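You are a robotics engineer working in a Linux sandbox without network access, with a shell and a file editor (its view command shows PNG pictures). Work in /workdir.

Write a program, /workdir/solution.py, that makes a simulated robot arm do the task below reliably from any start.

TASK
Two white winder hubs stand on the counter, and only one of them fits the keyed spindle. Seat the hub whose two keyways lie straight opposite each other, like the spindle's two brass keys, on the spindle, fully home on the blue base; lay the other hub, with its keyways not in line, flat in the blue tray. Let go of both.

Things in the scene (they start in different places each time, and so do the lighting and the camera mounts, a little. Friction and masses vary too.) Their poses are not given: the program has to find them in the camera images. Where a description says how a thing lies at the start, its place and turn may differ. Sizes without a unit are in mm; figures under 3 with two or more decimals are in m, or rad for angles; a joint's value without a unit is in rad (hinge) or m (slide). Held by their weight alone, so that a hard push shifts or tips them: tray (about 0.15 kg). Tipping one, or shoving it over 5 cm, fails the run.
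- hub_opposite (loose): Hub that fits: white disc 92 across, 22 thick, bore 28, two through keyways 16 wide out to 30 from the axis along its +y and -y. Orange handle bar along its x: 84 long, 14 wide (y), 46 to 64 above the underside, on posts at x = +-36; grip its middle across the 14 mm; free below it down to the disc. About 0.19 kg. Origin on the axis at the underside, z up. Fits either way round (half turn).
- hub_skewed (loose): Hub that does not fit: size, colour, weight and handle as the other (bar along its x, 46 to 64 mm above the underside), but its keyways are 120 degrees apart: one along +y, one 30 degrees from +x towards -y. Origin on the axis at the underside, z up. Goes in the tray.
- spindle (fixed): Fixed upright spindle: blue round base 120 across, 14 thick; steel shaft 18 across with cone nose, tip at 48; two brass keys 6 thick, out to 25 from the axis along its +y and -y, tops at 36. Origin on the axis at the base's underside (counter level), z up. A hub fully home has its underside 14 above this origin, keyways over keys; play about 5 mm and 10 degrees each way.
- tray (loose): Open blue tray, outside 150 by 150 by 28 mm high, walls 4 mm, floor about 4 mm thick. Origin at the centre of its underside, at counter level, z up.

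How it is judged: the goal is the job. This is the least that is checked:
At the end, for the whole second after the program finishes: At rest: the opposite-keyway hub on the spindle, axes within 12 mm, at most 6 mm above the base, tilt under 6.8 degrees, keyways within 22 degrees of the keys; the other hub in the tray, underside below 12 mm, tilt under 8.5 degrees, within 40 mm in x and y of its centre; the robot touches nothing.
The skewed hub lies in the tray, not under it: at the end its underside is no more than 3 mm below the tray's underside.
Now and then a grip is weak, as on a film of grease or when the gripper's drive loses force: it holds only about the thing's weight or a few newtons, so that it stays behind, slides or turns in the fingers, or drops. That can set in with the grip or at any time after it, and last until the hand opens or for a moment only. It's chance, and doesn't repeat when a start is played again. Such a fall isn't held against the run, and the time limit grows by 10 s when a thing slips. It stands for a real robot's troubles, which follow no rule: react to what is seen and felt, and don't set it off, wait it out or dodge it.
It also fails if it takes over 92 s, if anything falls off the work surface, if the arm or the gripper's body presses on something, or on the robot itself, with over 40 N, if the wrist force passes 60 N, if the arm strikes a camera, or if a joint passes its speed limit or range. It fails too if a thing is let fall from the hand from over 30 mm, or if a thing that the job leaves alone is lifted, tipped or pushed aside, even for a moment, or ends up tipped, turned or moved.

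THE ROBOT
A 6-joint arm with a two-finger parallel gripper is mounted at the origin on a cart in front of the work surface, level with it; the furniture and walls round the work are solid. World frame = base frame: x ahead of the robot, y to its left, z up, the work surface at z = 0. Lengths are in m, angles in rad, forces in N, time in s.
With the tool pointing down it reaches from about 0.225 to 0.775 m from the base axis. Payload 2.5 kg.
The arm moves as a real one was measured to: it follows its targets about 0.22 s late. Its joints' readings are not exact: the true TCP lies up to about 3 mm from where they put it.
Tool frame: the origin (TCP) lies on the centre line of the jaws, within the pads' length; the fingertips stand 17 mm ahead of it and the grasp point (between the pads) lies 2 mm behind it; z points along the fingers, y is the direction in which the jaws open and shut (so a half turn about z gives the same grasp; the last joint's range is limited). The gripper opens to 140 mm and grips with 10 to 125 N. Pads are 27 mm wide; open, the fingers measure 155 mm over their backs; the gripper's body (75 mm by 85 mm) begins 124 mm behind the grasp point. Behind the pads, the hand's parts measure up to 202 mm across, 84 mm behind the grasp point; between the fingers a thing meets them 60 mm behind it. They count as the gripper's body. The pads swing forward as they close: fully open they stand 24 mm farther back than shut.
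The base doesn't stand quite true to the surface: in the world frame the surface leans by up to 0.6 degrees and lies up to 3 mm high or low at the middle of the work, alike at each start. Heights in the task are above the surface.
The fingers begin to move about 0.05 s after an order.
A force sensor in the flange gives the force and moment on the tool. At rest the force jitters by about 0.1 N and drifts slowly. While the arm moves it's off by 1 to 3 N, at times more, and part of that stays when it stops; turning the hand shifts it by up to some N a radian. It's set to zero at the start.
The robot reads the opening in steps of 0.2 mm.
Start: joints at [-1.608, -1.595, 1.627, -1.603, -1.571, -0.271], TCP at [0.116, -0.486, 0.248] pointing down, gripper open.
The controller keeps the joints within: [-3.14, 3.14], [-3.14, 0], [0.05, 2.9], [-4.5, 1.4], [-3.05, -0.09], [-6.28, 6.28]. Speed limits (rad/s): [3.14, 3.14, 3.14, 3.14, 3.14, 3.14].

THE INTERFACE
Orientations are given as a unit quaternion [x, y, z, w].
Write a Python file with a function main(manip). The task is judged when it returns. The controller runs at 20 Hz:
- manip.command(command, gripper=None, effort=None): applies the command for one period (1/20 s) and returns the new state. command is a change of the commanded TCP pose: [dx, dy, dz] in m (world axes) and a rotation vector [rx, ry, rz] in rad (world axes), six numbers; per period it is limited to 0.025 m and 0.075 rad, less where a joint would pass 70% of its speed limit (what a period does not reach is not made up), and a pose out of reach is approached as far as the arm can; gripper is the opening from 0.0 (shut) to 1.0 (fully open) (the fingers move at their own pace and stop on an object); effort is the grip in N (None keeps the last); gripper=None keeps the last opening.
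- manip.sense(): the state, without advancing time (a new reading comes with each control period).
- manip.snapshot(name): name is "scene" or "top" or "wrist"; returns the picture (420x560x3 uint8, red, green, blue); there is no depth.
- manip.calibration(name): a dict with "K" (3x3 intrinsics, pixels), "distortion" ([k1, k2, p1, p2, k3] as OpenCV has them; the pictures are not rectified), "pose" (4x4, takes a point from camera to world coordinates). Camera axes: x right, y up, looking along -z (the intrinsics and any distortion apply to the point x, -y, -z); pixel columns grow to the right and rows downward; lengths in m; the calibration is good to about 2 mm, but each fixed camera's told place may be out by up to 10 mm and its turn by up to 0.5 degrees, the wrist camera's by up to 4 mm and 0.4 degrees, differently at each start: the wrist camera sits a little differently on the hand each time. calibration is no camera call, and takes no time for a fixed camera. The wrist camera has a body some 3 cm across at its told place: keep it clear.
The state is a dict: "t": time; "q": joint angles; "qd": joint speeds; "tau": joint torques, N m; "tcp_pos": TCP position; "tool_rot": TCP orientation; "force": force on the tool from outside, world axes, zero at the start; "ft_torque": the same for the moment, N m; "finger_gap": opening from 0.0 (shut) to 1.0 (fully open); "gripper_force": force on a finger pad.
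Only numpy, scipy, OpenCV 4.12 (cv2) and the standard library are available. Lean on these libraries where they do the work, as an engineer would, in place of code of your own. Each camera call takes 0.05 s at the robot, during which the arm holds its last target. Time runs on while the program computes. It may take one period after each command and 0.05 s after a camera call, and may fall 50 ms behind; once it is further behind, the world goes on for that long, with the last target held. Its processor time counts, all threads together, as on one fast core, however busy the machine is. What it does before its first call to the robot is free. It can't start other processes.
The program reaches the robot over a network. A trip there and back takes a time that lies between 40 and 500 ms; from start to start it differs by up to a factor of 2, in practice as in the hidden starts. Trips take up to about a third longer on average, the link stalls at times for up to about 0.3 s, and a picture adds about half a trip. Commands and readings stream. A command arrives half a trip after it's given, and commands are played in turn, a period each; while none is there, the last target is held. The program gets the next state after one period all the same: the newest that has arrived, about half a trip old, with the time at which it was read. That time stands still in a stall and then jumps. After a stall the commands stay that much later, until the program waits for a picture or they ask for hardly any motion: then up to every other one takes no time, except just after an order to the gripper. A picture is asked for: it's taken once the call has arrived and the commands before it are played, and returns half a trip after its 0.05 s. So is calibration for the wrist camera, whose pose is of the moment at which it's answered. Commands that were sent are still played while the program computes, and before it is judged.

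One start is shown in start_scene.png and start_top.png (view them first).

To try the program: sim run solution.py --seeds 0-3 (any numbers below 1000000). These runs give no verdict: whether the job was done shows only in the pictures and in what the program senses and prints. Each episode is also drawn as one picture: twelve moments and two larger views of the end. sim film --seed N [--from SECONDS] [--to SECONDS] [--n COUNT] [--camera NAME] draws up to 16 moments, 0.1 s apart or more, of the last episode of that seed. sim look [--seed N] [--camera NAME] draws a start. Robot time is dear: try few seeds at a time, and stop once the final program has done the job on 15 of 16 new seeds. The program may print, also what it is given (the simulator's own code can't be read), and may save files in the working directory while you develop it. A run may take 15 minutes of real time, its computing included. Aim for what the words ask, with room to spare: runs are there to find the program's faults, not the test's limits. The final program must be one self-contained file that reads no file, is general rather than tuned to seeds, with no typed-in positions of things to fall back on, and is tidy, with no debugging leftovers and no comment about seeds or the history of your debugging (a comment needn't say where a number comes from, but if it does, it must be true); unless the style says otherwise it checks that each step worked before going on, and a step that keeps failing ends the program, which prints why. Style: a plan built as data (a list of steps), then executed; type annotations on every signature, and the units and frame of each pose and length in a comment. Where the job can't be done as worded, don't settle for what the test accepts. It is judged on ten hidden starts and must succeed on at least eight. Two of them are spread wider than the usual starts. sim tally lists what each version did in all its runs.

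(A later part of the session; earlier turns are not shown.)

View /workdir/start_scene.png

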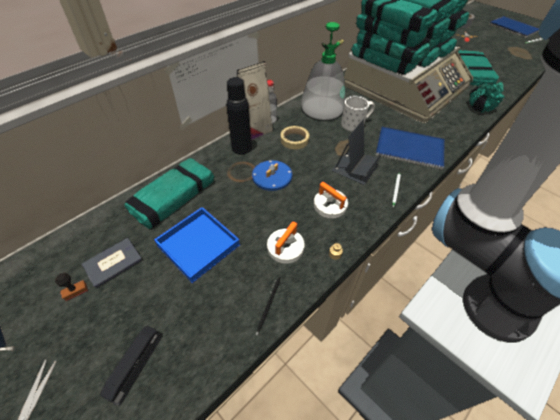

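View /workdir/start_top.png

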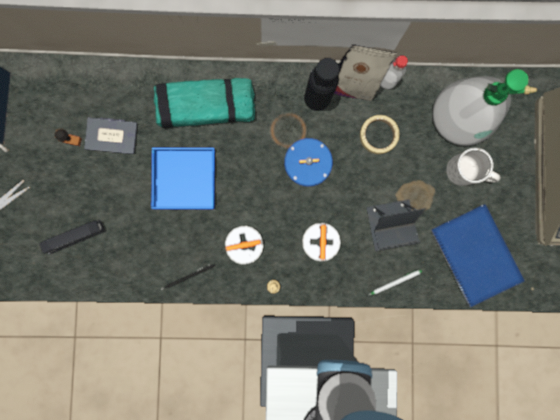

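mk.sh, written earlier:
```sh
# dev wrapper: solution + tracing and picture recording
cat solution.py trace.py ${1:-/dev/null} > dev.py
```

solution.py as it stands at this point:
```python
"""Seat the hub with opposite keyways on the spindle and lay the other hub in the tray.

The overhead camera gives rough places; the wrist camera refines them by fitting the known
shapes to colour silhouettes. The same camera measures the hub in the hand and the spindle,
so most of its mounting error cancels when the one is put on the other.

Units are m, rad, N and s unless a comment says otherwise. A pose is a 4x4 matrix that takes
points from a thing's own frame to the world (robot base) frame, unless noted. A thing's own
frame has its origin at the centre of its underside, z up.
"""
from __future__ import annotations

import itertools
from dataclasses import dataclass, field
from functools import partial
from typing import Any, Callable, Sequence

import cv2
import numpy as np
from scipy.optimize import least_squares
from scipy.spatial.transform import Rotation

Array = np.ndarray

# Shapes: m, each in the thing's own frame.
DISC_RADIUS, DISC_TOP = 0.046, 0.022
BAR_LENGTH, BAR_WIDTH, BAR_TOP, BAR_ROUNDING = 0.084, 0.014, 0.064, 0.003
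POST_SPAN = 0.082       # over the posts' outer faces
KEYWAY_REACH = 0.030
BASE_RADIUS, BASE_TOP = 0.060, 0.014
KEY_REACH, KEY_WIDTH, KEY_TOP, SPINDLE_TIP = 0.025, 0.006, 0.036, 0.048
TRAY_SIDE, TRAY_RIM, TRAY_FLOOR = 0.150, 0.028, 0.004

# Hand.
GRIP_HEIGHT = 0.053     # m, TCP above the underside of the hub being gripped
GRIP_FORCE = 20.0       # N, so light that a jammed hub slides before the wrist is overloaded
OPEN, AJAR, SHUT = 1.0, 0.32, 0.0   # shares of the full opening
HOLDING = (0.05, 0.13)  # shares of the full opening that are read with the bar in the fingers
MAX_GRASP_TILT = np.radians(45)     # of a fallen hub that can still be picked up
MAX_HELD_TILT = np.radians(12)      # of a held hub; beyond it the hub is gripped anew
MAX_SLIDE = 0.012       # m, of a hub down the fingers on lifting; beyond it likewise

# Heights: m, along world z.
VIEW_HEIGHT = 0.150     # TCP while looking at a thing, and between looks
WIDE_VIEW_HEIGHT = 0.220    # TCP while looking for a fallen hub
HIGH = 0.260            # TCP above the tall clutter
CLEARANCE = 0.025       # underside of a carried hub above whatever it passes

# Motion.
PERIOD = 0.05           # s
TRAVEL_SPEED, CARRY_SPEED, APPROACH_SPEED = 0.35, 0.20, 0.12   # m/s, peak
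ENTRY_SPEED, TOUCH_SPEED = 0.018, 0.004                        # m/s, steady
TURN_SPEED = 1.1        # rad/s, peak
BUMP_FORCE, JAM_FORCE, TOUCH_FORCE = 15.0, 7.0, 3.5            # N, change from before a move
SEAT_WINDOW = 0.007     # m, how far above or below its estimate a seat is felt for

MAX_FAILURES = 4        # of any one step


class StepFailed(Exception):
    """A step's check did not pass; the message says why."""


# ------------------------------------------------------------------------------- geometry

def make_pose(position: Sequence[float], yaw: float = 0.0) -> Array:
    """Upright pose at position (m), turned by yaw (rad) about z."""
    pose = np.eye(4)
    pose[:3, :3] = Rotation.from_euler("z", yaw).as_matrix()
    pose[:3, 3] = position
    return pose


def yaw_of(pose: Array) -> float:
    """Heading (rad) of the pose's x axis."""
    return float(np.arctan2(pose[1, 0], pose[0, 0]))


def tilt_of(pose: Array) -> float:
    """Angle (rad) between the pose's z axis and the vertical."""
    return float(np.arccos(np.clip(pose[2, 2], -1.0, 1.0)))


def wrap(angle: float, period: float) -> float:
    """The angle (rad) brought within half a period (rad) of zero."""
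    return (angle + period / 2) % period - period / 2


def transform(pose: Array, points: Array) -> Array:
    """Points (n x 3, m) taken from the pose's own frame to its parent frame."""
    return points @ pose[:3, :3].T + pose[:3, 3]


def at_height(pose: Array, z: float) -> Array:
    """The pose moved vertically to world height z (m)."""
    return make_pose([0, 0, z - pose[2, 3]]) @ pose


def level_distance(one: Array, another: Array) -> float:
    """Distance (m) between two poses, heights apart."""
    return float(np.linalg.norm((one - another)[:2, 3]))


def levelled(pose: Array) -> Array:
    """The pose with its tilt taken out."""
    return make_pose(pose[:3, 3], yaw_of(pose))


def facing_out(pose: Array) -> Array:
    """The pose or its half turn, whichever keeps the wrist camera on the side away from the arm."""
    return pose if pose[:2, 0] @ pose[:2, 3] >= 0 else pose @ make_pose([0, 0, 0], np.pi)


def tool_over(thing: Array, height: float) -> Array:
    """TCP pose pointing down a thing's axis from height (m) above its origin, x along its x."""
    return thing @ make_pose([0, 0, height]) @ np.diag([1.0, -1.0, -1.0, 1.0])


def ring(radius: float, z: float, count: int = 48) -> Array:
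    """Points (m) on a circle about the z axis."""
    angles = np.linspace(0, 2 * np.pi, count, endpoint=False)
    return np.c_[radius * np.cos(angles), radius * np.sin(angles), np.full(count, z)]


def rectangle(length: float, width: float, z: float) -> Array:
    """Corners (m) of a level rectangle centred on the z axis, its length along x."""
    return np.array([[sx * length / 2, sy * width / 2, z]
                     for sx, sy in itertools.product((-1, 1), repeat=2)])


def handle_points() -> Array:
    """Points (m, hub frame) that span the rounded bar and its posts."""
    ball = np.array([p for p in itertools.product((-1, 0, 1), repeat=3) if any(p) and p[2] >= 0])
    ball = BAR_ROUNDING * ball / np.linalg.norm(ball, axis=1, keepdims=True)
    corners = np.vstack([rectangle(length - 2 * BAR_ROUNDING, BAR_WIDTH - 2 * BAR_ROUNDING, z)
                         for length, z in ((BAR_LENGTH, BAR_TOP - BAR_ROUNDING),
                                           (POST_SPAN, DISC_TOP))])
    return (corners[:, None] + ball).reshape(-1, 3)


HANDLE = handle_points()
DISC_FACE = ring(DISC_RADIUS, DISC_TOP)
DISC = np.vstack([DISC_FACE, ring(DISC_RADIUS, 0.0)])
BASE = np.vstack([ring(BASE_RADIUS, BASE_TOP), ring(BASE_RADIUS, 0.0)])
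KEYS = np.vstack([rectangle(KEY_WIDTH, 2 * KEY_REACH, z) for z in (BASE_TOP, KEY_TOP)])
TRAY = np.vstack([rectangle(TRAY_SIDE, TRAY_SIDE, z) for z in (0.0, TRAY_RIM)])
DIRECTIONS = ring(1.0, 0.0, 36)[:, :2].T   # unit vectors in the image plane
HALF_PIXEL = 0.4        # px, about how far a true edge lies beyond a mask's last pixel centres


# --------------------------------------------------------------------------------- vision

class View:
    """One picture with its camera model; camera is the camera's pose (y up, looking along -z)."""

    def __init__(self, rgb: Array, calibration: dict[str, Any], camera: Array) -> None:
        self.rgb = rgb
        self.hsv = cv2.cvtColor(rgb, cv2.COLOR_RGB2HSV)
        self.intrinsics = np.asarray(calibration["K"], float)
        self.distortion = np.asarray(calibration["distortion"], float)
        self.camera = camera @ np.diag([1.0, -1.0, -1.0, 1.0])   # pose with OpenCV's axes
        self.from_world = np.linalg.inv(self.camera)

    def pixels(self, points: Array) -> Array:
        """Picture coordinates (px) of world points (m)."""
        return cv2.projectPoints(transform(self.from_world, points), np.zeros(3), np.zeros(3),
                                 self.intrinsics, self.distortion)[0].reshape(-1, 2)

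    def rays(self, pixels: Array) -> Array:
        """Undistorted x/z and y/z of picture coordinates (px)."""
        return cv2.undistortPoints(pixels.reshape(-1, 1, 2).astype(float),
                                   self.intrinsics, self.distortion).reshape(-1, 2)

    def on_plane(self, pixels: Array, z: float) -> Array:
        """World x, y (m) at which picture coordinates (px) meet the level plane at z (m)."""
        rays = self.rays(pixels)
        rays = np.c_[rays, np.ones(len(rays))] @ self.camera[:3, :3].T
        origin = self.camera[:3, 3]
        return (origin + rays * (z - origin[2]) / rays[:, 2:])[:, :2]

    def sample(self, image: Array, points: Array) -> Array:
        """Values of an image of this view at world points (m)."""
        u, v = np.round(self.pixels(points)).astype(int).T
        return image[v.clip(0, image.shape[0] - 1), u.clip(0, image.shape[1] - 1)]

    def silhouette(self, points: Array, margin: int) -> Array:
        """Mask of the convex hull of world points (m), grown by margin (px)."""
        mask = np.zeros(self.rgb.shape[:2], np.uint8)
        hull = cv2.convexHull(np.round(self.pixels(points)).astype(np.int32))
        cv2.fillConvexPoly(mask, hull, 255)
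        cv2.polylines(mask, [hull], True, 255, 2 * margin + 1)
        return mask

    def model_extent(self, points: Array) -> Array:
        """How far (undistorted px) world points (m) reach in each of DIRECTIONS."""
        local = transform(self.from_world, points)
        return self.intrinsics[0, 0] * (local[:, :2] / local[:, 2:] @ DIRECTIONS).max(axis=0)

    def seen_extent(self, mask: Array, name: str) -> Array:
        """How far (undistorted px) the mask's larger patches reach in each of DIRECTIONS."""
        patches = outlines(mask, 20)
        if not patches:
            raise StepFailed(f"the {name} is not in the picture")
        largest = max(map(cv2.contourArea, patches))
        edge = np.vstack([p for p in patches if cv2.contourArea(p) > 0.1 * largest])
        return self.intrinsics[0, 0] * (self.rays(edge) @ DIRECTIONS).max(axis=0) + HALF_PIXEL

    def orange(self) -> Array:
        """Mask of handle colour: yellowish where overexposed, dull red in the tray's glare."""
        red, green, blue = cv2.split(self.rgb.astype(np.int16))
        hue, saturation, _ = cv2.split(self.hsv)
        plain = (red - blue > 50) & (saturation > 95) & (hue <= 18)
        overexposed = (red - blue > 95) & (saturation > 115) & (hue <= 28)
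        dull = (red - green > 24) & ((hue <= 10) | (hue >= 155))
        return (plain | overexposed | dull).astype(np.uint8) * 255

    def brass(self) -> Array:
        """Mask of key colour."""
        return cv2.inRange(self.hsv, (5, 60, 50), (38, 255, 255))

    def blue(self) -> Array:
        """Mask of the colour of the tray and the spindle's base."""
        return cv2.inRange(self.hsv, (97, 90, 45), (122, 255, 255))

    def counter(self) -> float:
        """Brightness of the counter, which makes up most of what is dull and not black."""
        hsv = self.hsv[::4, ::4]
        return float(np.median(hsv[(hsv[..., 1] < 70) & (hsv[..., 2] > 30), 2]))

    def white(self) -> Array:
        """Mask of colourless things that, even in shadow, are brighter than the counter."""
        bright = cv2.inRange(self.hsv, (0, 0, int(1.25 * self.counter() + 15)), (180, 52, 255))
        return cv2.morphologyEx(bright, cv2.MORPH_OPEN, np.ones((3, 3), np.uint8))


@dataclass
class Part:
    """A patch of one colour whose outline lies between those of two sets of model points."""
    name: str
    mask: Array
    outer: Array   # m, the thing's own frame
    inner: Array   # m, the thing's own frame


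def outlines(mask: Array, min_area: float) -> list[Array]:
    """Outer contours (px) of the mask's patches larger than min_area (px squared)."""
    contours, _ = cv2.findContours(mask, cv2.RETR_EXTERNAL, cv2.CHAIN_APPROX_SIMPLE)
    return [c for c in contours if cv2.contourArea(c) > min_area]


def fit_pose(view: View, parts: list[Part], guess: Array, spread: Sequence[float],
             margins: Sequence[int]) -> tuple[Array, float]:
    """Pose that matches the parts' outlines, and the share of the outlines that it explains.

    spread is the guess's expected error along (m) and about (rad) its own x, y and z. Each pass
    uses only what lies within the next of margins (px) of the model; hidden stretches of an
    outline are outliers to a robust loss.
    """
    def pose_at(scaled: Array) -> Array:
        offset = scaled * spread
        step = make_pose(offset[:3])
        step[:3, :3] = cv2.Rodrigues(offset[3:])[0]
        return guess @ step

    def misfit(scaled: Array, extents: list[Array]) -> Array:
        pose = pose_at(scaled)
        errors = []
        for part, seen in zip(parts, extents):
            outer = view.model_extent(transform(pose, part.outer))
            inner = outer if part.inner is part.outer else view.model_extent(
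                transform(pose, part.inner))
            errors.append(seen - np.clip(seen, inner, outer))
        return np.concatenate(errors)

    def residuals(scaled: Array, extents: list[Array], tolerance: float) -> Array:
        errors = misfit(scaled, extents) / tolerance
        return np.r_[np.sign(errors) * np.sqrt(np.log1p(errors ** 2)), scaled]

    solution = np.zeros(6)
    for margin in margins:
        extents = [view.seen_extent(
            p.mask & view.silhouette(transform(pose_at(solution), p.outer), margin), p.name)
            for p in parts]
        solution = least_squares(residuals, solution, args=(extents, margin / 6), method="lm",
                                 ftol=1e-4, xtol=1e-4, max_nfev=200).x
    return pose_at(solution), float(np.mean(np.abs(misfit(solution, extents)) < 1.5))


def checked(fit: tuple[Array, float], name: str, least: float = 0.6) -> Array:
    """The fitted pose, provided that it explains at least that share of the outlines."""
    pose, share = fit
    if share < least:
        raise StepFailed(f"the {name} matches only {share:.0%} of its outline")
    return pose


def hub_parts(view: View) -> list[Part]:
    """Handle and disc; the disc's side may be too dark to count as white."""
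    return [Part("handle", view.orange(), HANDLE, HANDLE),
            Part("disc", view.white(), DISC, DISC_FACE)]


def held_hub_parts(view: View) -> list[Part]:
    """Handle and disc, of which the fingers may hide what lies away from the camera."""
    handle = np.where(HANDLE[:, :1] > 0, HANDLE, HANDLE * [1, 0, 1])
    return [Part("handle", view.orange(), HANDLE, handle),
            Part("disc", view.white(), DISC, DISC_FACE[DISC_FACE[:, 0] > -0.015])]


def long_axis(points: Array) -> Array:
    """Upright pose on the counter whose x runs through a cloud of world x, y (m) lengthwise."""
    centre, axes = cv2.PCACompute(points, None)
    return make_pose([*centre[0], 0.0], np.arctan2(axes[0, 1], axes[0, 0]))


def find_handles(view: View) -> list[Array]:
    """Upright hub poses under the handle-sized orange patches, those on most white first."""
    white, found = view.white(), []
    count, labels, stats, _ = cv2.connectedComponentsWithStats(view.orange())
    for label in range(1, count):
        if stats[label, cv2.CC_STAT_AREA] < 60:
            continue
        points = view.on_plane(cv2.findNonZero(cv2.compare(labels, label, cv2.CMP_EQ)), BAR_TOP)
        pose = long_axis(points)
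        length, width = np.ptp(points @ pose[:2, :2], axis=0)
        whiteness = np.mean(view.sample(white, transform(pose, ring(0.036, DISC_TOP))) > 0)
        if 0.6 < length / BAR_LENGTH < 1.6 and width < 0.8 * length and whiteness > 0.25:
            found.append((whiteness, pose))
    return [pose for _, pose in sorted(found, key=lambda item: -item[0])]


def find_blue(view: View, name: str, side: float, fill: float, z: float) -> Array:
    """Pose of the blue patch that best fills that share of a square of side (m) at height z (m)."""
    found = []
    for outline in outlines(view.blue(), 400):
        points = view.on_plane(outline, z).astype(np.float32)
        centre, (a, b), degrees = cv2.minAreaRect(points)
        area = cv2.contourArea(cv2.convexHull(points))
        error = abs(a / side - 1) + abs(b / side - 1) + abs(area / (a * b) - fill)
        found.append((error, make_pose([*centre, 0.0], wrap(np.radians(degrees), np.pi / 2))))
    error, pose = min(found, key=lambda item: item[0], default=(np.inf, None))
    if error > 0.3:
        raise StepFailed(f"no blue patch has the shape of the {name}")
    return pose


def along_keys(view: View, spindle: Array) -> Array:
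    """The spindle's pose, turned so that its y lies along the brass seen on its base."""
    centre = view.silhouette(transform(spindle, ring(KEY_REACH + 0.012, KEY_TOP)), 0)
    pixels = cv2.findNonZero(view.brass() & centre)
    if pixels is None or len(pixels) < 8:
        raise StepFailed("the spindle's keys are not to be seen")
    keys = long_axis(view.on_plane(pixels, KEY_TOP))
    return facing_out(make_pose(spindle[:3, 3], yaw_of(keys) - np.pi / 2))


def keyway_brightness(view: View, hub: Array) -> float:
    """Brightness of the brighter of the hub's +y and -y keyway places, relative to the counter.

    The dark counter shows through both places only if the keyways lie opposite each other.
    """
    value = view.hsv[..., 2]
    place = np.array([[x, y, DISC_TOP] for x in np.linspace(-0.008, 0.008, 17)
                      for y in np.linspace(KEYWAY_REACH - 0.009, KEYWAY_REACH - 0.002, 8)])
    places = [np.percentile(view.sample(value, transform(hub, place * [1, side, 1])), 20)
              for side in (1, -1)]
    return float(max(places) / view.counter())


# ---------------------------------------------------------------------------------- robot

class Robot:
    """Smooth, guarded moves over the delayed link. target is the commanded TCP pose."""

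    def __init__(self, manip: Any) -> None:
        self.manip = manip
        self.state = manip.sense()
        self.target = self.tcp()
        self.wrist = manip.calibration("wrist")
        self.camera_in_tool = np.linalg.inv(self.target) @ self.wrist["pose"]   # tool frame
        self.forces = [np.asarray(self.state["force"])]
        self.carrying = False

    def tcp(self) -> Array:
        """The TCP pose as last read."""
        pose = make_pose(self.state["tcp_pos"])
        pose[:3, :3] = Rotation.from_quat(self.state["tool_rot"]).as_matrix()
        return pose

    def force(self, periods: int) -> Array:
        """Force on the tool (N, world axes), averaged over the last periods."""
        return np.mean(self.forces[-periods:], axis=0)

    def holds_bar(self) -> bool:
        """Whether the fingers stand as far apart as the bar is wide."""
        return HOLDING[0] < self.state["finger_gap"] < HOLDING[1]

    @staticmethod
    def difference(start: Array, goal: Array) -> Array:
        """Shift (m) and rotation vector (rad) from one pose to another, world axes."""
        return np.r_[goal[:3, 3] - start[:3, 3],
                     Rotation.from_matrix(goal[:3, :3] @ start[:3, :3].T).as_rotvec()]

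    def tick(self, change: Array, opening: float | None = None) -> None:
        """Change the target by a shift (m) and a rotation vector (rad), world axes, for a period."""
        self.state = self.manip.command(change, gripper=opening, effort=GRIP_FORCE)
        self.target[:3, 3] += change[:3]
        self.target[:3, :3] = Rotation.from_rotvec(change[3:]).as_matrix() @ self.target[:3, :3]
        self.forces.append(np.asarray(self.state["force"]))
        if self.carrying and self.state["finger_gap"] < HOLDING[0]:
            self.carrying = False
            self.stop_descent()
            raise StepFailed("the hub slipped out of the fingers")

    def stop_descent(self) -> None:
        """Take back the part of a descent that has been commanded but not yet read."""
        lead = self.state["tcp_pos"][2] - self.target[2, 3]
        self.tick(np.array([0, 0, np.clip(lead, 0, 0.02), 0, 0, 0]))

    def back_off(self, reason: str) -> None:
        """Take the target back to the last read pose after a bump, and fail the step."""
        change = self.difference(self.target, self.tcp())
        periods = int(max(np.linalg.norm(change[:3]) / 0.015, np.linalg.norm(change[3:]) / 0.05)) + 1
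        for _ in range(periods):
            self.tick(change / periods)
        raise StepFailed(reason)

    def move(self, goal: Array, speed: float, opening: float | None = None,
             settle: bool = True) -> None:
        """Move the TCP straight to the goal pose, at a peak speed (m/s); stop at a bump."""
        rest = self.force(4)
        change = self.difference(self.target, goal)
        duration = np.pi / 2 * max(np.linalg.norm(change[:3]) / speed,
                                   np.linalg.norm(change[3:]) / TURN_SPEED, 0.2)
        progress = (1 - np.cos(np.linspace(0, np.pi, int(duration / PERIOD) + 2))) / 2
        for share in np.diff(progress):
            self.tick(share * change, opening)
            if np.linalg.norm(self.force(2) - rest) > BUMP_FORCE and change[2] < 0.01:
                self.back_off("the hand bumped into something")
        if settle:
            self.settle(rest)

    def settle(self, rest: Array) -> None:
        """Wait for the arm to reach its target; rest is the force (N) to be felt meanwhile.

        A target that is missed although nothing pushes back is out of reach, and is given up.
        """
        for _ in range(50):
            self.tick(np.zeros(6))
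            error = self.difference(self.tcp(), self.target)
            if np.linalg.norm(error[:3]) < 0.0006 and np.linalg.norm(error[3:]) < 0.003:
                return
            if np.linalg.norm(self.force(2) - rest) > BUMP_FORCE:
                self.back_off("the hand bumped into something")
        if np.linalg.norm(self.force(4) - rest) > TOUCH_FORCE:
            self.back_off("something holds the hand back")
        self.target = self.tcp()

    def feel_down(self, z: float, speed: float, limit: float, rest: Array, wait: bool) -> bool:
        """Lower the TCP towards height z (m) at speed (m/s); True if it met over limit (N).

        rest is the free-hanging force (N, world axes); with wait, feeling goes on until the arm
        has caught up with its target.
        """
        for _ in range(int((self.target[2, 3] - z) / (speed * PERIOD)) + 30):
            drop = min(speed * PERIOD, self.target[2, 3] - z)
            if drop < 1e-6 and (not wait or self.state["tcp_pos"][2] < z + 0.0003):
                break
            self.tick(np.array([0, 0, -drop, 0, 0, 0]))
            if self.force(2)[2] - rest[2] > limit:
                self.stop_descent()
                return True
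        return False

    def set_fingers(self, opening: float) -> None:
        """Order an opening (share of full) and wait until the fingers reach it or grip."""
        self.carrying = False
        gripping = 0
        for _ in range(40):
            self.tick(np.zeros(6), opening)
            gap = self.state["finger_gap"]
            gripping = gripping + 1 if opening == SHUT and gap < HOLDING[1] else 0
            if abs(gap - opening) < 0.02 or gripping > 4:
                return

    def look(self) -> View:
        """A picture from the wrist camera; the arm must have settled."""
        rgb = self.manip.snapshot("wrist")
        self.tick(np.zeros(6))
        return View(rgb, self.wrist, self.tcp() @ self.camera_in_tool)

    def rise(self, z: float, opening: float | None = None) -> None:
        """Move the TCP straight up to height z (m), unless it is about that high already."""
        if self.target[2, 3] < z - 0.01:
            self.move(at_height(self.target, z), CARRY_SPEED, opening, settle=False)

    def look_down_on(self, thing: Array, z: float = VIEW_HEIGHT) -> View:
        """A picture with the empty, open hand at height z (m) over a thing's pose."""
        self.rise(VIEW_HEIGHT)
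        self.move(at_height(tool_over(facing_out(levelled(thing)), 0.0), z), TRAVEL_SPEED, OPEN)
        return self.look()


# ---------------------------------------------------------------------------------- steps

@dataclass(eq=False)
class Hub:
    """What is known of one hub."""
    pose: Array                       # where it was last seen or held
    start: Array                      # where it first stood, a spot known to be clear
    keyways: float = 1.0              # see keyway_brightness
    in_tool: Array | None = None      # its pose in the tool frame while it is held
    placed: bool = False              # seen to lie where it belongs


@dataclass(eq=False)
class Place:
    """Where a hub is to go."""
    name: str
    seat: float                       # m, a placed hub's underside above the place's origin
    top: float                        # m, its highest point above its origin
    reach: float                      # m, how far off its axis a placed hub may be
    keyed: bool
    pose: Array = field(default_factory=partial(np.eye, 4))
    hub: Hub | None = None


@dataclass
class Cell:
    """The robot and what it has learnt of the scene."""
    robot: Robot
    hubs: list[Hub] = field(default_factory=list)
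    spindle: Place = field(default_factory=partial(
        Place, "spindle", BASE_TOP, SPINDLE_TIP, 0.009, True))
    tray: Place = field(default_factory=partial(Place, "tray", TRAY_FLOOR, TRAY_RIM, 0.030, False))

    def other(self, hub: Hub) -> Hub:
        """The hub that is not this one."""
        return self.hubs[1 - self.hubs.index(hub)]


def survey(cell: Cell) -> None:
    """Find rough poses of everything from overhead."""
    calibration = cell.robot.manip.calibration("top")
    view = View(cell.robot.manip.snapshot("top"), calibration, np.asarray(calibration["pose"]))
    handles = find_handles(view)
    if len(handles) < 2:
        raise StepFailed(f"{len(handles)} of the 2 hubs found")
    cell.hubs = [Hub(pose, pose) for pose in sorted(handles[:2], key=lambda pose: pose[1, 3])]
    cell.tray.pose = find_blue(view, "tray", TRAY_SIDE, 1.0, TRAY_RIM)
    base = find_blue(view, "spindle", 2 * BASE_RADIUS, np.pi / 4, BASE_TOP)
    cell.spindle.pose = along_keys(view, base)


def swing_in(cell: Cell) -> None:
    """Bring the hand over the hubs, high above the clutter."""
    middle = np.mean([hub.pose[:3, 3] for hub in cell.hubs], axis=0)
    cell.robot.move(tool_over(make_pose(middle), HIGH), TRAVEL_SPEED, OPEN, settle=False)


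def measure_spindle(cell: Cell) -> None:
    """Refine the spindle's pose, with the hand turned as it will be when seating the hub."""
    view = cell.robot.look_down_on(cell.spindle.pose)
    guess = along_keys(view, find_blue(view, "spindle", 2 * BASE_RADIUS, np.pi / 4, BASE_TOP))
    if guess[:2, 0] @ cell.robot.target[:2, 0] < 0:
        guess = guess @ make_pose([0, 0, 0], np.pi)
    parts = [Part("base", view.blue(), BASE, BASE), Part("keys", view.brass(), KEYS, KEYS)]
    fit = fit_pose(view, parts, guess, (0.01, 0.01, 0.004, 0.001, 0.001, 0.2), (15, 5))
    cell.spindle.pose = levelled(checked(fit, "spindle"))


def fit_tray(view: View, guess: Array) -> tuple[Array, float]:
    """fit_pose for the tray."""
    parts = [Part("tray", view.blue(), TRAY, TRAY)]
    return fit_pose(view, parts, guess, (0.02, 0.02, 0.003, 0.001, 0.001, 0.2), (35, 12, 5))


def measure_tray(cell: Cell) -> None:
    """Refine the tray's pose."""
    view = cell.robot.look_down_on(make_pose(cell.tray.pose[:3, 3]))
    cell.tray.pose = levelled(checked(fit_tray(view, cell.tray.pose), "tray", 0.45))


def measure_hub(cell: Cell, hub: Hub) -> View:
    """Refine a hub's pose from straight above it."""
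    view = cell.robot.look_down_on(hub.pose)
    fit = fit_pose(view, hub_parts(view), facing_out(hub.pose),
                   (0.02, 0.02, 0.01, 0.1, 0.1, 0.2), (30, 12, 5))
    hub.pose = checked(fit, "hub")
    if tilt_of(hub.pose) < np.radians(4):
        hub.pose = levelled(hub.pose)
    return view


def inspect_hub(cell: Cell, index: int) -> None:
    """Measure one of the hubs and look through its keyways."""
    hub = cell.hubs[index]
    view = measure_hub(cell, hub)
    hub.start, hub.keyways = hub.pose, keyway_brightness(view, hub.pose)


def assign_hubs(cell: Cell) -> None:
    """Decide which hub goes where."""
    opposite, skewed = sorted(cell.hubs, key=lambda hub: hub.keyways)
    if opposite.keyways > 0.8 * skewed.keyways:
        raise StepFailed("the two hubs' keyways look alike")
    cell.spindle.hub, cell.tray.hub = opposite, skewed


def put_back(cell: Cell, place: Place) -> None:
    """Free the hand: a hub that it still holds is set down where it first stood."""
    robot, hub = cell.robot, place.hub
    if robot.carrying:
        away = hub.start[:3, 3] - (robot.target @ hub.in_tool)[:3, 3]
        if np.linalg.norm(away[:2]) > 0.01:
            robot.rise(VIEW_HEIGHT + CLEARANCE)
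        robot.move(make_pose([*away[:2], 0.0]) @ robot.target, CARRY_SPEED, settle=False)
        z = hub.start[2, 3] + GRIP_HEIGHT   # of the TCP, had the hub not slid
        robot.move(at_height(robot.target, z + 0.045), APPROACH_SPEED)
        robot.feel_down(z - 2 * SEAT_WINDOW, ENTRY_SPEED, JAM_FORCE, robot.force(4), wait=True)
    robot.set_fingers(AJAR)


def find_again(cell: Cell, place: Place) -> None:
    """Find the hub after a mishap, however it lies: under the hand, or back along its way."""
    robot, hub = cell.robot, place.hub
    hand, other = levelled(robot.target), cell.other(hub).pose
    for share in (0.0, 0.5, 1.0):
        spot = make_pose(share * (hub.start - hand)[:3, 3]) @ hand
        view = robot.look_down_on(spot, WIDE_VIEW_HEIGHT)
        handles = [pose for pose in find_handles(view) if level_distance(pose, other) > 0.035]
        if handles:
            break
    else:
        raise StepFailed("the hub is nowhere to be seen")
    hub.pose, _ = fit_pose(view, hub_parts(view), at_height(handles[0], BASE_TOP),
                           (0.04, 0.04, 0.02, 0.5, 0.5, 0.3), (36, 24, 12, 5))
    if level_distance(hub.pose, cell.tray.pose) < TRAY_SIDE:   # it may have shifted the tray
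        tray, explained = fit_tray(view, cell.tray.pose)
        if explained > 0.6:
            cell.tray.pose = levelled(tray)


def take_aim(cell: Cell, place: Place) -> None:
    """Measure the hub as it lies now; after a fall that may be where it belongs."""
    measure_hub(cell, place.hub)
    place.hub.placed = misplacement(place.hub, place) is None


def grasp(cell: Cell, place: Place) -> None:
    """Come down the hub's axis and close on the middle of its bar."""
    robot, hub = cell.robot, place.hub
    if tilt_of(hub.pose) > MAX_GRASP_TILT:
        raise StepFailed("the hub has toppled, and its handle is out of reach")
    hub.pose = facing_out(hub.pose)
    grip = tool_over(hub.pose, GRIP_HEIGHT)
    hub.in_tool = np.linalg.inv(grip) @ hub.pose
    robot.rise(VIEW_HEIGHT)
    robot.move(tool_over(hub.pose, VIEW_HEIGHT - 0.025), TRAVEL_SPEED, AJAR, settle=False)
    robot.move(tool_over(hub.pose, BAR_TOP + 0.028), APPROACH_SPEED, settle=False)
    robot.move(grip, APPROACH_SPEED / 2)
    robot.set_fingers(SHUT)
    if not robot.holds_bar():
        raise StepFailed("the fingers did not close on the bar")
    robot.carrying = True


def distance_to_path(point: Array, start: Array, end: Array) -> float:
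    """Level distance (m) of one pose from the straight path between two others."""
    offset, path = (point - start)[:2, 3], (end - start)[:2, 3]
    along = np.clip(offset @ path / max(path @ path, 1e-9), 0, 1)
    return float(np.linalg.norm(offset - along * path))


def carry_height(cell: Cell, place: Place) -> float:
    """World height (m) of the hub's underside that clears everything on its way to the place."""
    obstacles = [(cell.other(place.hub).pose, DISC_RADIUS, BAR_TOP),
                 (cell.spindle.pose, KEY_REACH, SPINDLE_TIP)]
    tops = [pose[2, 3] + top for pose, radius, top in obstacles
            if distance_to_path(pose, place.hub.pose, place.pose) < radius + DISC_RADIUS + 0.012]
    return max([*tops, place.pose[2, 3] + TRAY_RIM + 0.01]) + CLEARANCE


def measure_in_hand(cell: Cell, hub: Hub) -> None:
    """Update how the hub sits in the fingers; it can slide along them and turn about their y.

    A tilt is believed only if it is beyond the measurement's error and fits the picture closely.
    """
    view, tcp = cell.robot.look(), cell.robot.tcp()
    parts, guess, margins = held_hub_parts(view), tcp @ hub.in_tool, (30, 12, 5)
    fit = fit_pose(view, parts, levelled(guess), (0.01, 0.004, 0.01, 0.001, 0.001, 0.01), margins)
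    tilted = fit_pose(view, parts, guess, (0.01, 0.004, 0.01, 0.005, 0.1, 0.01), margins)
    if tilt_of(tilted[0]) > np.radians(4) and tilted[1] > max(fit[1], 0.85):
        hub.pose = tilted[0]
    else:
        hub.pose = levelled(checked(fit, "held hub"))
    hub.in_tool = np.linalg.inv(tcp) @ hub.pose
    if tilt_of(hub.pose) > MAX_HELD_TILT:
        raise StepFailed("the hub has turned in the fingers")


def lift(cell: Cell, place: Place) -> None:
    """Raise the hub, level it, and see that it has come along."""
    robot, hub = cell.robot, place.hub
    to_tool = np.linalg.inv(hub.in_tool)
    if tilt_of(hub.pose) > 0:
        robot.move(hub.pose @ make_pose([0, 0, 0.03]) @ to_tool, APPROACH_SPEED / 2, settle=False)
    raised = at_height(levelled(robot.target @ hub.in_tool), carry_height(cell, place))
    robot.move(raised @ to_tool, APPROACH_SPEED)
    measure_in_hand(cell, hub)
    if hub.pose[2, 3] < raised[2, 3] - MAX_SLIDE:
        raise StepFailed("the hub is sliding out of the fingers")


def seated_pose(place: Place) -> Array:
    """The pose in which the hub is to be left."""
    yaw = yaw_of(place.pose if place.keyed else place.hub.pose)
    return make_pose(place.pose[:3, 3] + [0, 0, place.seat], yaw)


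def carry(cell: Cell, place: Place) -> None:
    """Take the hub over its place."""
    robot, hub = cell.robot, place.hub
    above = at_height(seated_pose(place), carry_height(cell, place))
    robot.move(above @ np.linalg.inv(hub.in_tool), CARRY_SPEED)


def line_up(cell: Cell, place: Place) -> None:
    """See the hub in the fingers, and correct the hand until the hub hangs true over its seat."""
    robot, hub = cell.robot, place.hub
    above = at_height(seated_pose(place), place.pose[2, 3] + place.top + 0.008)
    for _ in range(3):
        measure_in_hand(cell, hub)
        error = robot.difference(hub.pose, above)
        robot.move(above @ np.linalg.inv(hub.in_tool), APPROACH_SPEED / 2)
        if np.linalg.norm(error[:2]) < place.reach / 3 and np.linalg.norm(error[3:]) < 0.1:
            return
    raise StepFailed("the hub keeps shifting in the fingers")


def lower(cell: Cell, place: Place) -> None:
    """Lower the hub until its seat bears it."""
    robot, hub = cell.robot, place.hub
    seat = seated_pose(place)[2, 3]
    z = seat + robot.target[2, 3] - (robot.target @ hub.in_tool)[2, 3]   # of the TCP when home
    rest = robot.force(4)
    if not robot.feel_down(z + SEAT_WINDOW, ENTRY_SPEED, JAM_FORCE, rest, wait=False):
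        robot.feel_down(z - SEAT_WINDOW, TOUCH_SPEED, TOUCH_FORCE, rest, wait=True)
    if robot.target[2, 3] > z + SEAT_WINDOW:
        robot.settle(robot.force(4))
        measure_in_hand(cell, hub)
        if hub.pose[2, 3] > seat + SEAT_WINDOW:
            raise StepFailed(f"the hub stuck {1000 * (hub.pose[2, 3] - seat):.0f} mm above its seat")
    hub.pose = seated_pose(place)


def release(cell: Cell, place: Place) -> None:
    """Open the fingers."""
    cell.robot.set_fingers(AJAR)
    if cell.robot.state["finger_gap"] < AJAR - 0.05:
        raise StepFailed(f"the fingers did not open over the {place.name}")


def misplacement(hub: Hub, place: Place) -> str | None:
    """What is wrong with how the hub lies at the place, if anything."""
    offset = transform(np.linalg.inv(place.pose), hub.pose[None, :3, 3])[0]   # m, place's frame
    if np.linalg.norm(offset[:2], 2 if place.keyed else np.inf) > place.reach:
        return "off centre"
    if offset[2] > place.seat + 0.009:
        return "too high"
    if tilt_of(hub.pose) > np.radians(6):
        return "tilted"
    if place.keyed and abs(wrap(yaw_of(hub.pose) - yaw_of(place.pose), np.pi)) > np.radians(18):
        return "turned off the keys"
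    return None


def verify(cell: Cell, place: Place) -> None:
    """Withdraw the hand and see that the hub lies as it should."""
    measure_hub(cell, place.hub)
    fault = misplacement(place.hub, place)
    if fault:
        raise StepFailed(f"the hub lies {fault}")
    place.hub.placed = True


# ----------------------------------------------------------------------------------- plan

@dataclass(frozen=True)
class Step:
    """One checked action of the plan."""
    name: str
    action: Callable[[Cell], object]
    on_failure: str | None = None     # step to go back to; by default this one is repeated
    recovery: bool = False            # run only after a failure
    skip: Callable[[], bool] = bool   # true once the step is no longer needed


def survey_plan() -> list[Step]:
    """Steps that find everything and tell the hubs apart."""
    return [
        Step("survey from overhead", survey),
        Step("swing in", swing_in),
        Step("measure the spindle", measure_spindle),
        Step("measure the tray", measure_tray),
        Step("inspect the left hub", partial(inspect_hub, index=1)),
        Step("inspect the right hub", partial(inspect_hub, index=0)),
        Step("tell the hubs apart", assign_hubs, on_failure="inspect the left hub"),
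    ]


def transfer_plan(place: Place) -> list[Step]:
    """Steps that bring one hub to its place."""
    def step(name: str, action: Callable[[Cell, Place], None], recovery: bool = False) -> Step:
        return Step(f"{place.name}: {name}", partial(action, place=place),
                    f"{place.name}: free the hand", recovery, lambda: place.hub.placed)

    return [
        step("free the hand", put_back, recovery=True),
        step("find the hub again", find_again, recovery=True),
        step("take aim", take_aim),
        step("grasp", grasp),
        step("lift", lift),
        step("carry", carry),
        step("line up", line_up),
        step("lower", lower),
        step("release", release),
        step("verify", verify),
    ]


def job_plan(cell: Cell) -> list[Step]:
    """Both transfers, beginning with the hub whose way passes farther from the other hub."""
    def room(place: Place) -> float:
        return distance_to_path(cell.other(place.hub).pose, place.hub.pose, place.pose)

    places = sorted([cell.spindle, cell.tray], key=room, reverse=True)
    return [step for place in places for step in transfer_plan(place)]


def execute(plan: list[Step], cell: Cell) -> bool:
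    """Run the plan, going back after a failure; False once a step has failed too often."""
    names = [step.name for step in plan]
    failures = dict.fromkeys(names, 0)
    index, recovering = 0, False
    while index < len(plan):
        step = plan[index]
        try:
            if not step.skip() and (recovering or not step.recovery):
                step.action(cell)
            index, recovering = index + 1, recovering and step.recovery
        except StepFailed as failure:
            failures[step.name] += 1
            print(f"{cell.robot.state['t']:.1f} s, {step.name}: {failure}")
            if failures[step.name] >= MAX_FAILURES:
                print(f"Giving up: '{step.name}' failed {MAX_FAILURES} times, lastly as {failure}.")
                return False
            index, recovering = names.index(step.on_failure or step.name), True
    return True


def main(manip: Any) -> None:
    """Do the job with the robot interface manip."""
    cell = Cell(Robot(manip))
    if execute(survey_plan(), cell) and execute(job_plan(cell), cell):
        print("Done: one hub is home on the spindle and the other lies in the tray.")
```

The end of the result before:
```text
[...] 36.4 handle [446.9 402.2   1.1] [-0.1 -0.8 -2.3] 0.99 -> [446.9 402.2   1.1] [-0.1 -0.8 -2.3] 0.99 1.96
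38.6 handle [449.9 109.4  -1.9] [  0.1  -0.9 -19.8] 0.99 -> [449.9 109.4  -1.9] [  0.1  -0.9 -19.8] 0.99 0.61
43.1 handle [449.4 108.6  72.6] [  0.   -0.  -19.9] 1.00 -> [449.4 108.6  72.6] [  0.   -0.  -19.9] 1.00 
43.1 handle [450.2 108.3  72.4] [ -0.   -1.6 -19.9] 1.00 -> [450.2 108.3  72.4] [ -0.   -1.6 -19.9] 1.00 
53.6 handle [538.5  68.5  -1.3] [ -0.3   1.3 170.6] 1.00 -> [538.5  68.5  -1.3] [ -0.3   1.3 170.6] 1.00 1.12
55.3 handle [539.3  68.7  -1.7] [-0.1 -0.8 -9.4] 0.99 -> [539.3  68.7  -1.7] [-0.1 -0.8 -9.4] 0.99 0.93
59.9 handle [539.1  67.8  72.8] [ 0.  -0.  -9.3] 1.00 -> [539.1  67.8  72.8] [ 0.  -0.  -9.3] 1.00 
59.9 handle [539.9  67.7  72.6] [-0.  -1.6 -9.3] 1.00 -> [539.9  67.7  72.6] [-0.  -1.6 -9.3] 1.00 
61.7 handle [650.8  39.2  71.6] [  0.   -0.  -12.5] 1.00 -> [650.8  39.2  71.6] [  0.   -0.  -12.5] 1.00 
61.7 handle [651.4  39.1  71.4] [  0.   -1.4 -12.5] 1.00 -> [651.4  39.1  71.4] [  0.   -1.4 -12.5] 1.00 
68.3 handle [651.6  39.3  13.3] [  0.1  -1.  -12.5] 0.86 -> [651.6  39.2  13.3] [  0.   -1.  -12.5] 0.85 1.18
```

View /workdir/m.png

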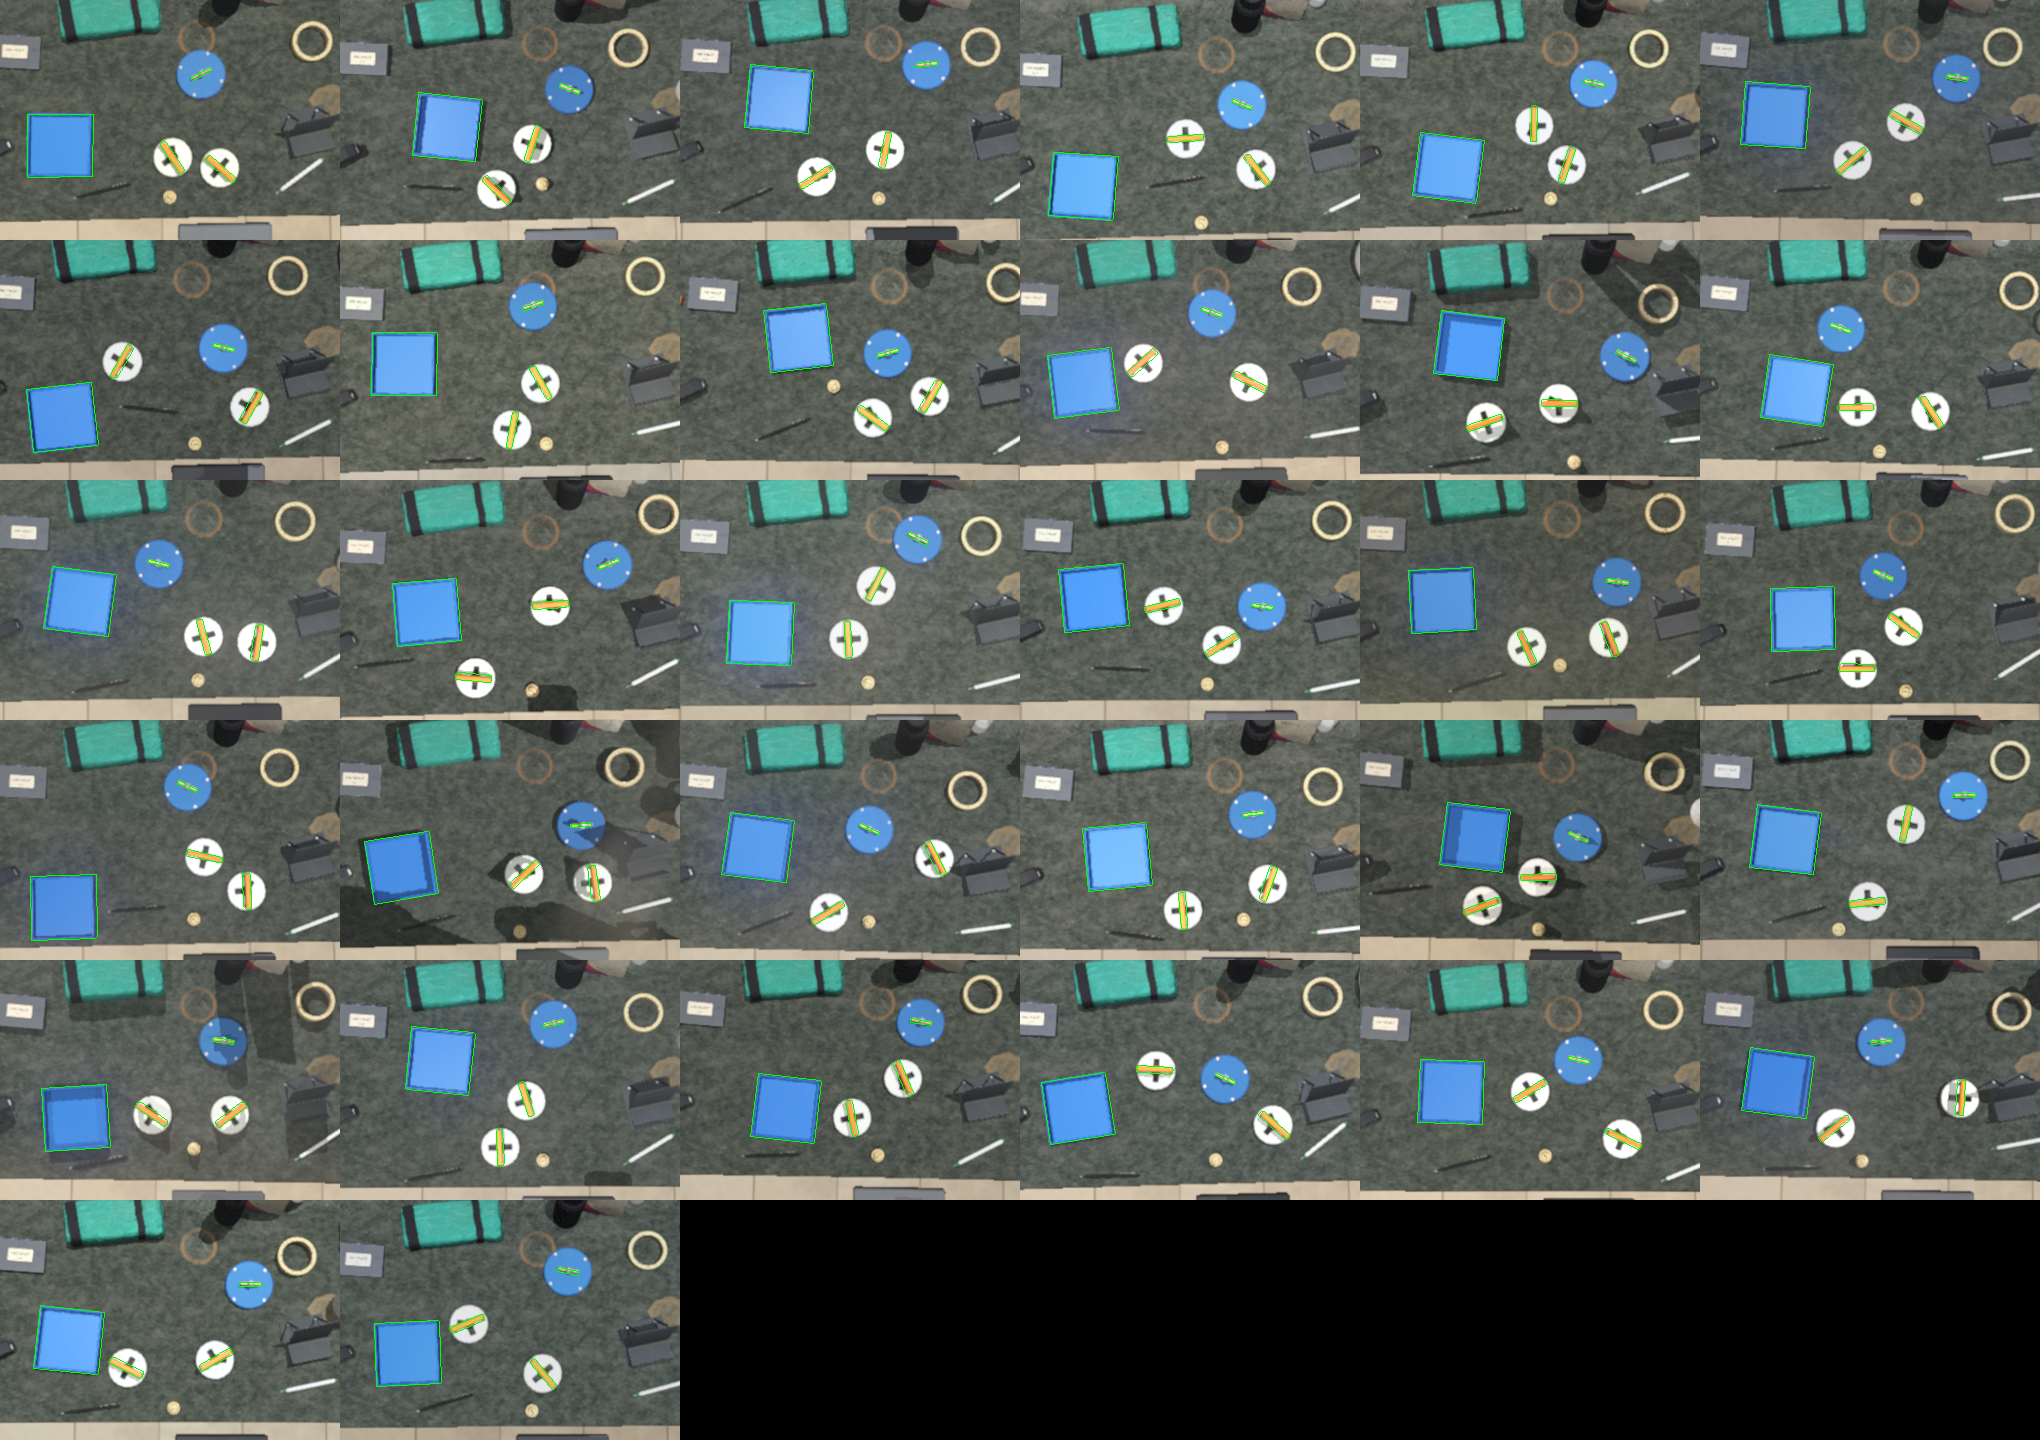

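```bash
cd /workdir; python3 - <<'E'
s=open('solution.py').read()
a='''    robot.rise(VIEW_HEIGHT)
    robot.move(tool_over(hub.pose, VIEW_HEIGHT - 0.025), TRAVEL_SPEED, AJAR, settle=False)
'''
assert a in s
s=s.replace(a,'''    robot.set_fingers(AJAR)
    if tilt_of(hub.pose) > 0:
        robot.move(tool_over(hub.pose, VIEW_HEIGHT - 0.025), CARRY_SPEED, settle=False)
''').replace("1.0, 0.32, 0.0","1.0, 0.28, 0.0")
open('solution.py','w').write(s)
E
sed -i 's/_open\[0\]=5/_open[0]=8/' inj.py
(echo "DS,DT=0.085,0.11"; cat inj.py) > i1.py; sh mk.sh i1.py; sim run dev.py --seeds 21;  sim run dev.py --seeds 30
```

```text
seed 21: ran (49.34 s)
  peaks (forces smoothed over 0.04 s; joint_speed as a share of its limit): {'wrist_N': 5.2, 'joint_speed': 0.46}
  printed:
      5.3 fit base [603.6 141.7   0.7] [ -0.    0.  -23.7] 0.82 tcp [611.7 149.7 150. ]
      7.6 fit tray [551.1 416.4   0.4] [-0.  -0.  -6.1] 1.00 tcp [559.4 424.9 150. ]
      9.9 fit handle [396.4 235.8   1.3] [ -0.1  -0.8 -55.7] 0.99 tcp [403.4 245.5 150. ]
      keyways 2.68
      13.0 fit handle [536.3 -20.8   2.2] [-0.5 -0.7 28.7] 0.99 tcp [540.4 -12.1 150. ]
      keyways 0.58
      16.0 fit handle [396.4 236.    1.4] [ -0.1  -0.8 -55.7] 1.00 tcp [396.4 235.8 150. ]
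      21.2 fit handle [395.7 236.   62.6] [  0.   -0.  -55.6] 1.00 tcp [396.2 235.9 116.2]
      21.2 fit handle [396.  235.6  62.4] [ -0.1  -1.2 -55.5] 1.00 tcp [396.2 235.9 116.2]
      DROP tray 22.5917
    23.3 s, tray: carry: the hub slipped out of the fingers
      29.3 fit handle [551.9 403.7   3.1] [  0.1  -0.3 -27.5] 1.00 tcp [551.6 416.2 220. ]
      29.3 fit tray [550.6 418.2   0.3] [ 0.  -0.  -6.1] 1.00 tcp [551.6 416.2 220. ]
      33.9 fit handle [551.4 401.9   4. ] [ -0.2  -0.9 -27.1] 0.99 tcp [551.9 403.8 150. ]
      36.8 fit handle [536.2 -20.8   2. ] [-0.8 -0.7 28.9] 0.99 tcp [536.2 -20.8 150. ]
      42.6 fit handle [536.2 -21.3  73.7] [-0.  -0.  29.1] 0.99 tcp [536.1 -20.8 126.6]
      42.6 fit handle [536.4 -21.2  73.6] [-0.1 -0.6 29.1] 0.99 tcp [536.1 -20.8 126.6]
      DROP spindle 43.675
    44.4 s, spindle: carry: the hub slipped out of the fingers
      46.5 fit handle [607.1 144.1  15.4] [ -0.2  -0.9 -25.6] 0.88 tcp [603.9 142.1 220. ]
      47.9 fit handle [607.7 144.3  15.7] [ -0.1  -1.  -25.6] 0.89 tcp [607.1 144.1 150. ]
    Done: one hub is home on the spindle and the other lies in the tray.
    d/r_214423343.pkl
seed 21 drawn, picture: /workdir/pics/film_11_21.png
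1 run
seed 30: ran (52.86 s)
  peaks (forces smoothed over 0.04 s; joint_speed as a share of its limit): {'wrist_N': 7.54, 'joint_speed': 0.48}
  printed:
      5.4 fit base [637.1 183.4  -1. ] [ 0.  -0.   6.2] 0.85 tcp [628.  175.5 150. ]
      7.6 fit tray [529.7 437.   -2.5] [-0.  -0.  -6.1] 1.00 tcp [521.7 425.8 150. ]
      9.7 fit handle [423.5 293.4  -2.1] [  0.4  -1.1 -48.8] 0.99 tcp [414.  284.3 150. ]
      keyways 2.80
      12.0 fit handle [500.7 -12.7  -1.5] [ 0.3 -1.  -3.1] 0.99 tcp [493.9 -18.  150. ]
      keyways 0.63
      14.4 fit handle [423.5 293.5  -2. ] [  0.2  -0.9 -48.7] 0.99 tcp [423.5 293.4 150. ]
      19.6 fit handle [423.4 294.4  60.6] [  0.   -0.  -48.7] 1.00 tcp [423.4 293.5 113.4]
      19.6 fit handle [424.  293.7  60.3] [  0.1  -1.9 -48.6] 1.00 tcp [423.4 293.5 113.4]
      DROP tray 20.5833
    21.3 s, tray: carry: the hub slipped out of the fingers
      23.3 fit handle [516.5 408.3  11.9] [-14.7  -8.4 -30.8] 0.99 tcp [529.7 436.1 220. ]
      23.3 fit tray [531.4 437.8  -2.4] [-0.  -0.  -6.1] 1.00 tcp [529.7 436.1 220. ]
      24.7 fit handle [515.8 408.   13.1] [-14.7  -8.7 -30.8] 0.99 tcp [516.5 408.3 150. ]
      30.4 fit handle [516.4 416.8  61.3] [  0.    0.  -30.8] 1.00 tcp [515.8 416.7 113.4]
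      30.4 fit handle [516.  417.   61.4] [  0.    1.  -30.8] 1.00 tcp [515.8 416.7 113.4]
      31.6 fit handle [531.3 437.8  60.1] [  0.    0.  -30.8] 1.00 tcp [530.8 437.7 112.4]
      31.6 fit handle [531.2 438.   60.1] [  0.1   0.4 -30.8] 1.00 tcp [530.8 437.7 112.4]
      34.2 feel to 60.9 -> False at 66.9
      35.8 feel to 46.9 -> True at 56.1
      37.8 fit handle [532.  438.2   1. ] [  0.4  -1.2 -30.6] 0.99 tcp [531.4 437.8 150. ]
      40.7 fit handle [500.7 -13.   -1.3] [-0.2 -0.8 -3.1] 0.99 tcp [500.7 -12.7 150. ]
      45.9 fit handle [500.3 -12.7  73. ] [ 0. -0. -3.] 1.00 tcp [500.6 -13.  124.9]
      45.9 fit handle [501.3 -12.8  72.8] [ 0.  -2.  -2.9] 1.00 tcp [500.6 -13.  124.9]
      DROP spindle 47.3667
    48.1 s, spindle: carry: the hub slipped out of the fingers
      50.1 fit handle [633.4 185.2  12.7] [-0.3 -1.  10.4] 0.90 tcp [637.4 183.1 220. ]
      51.4 fit handle [633.8 185.   13.3] [ 0.1 -1.4 10.4] 0.94 tcp [633.4 185.2 150. ]
    Done: one hub is home on the spindle and the other lies in the tray.
    d/r_214491128.pkl
seed 30 drawn, picture: /workdir/pics/film_12_30.png
1 run
```

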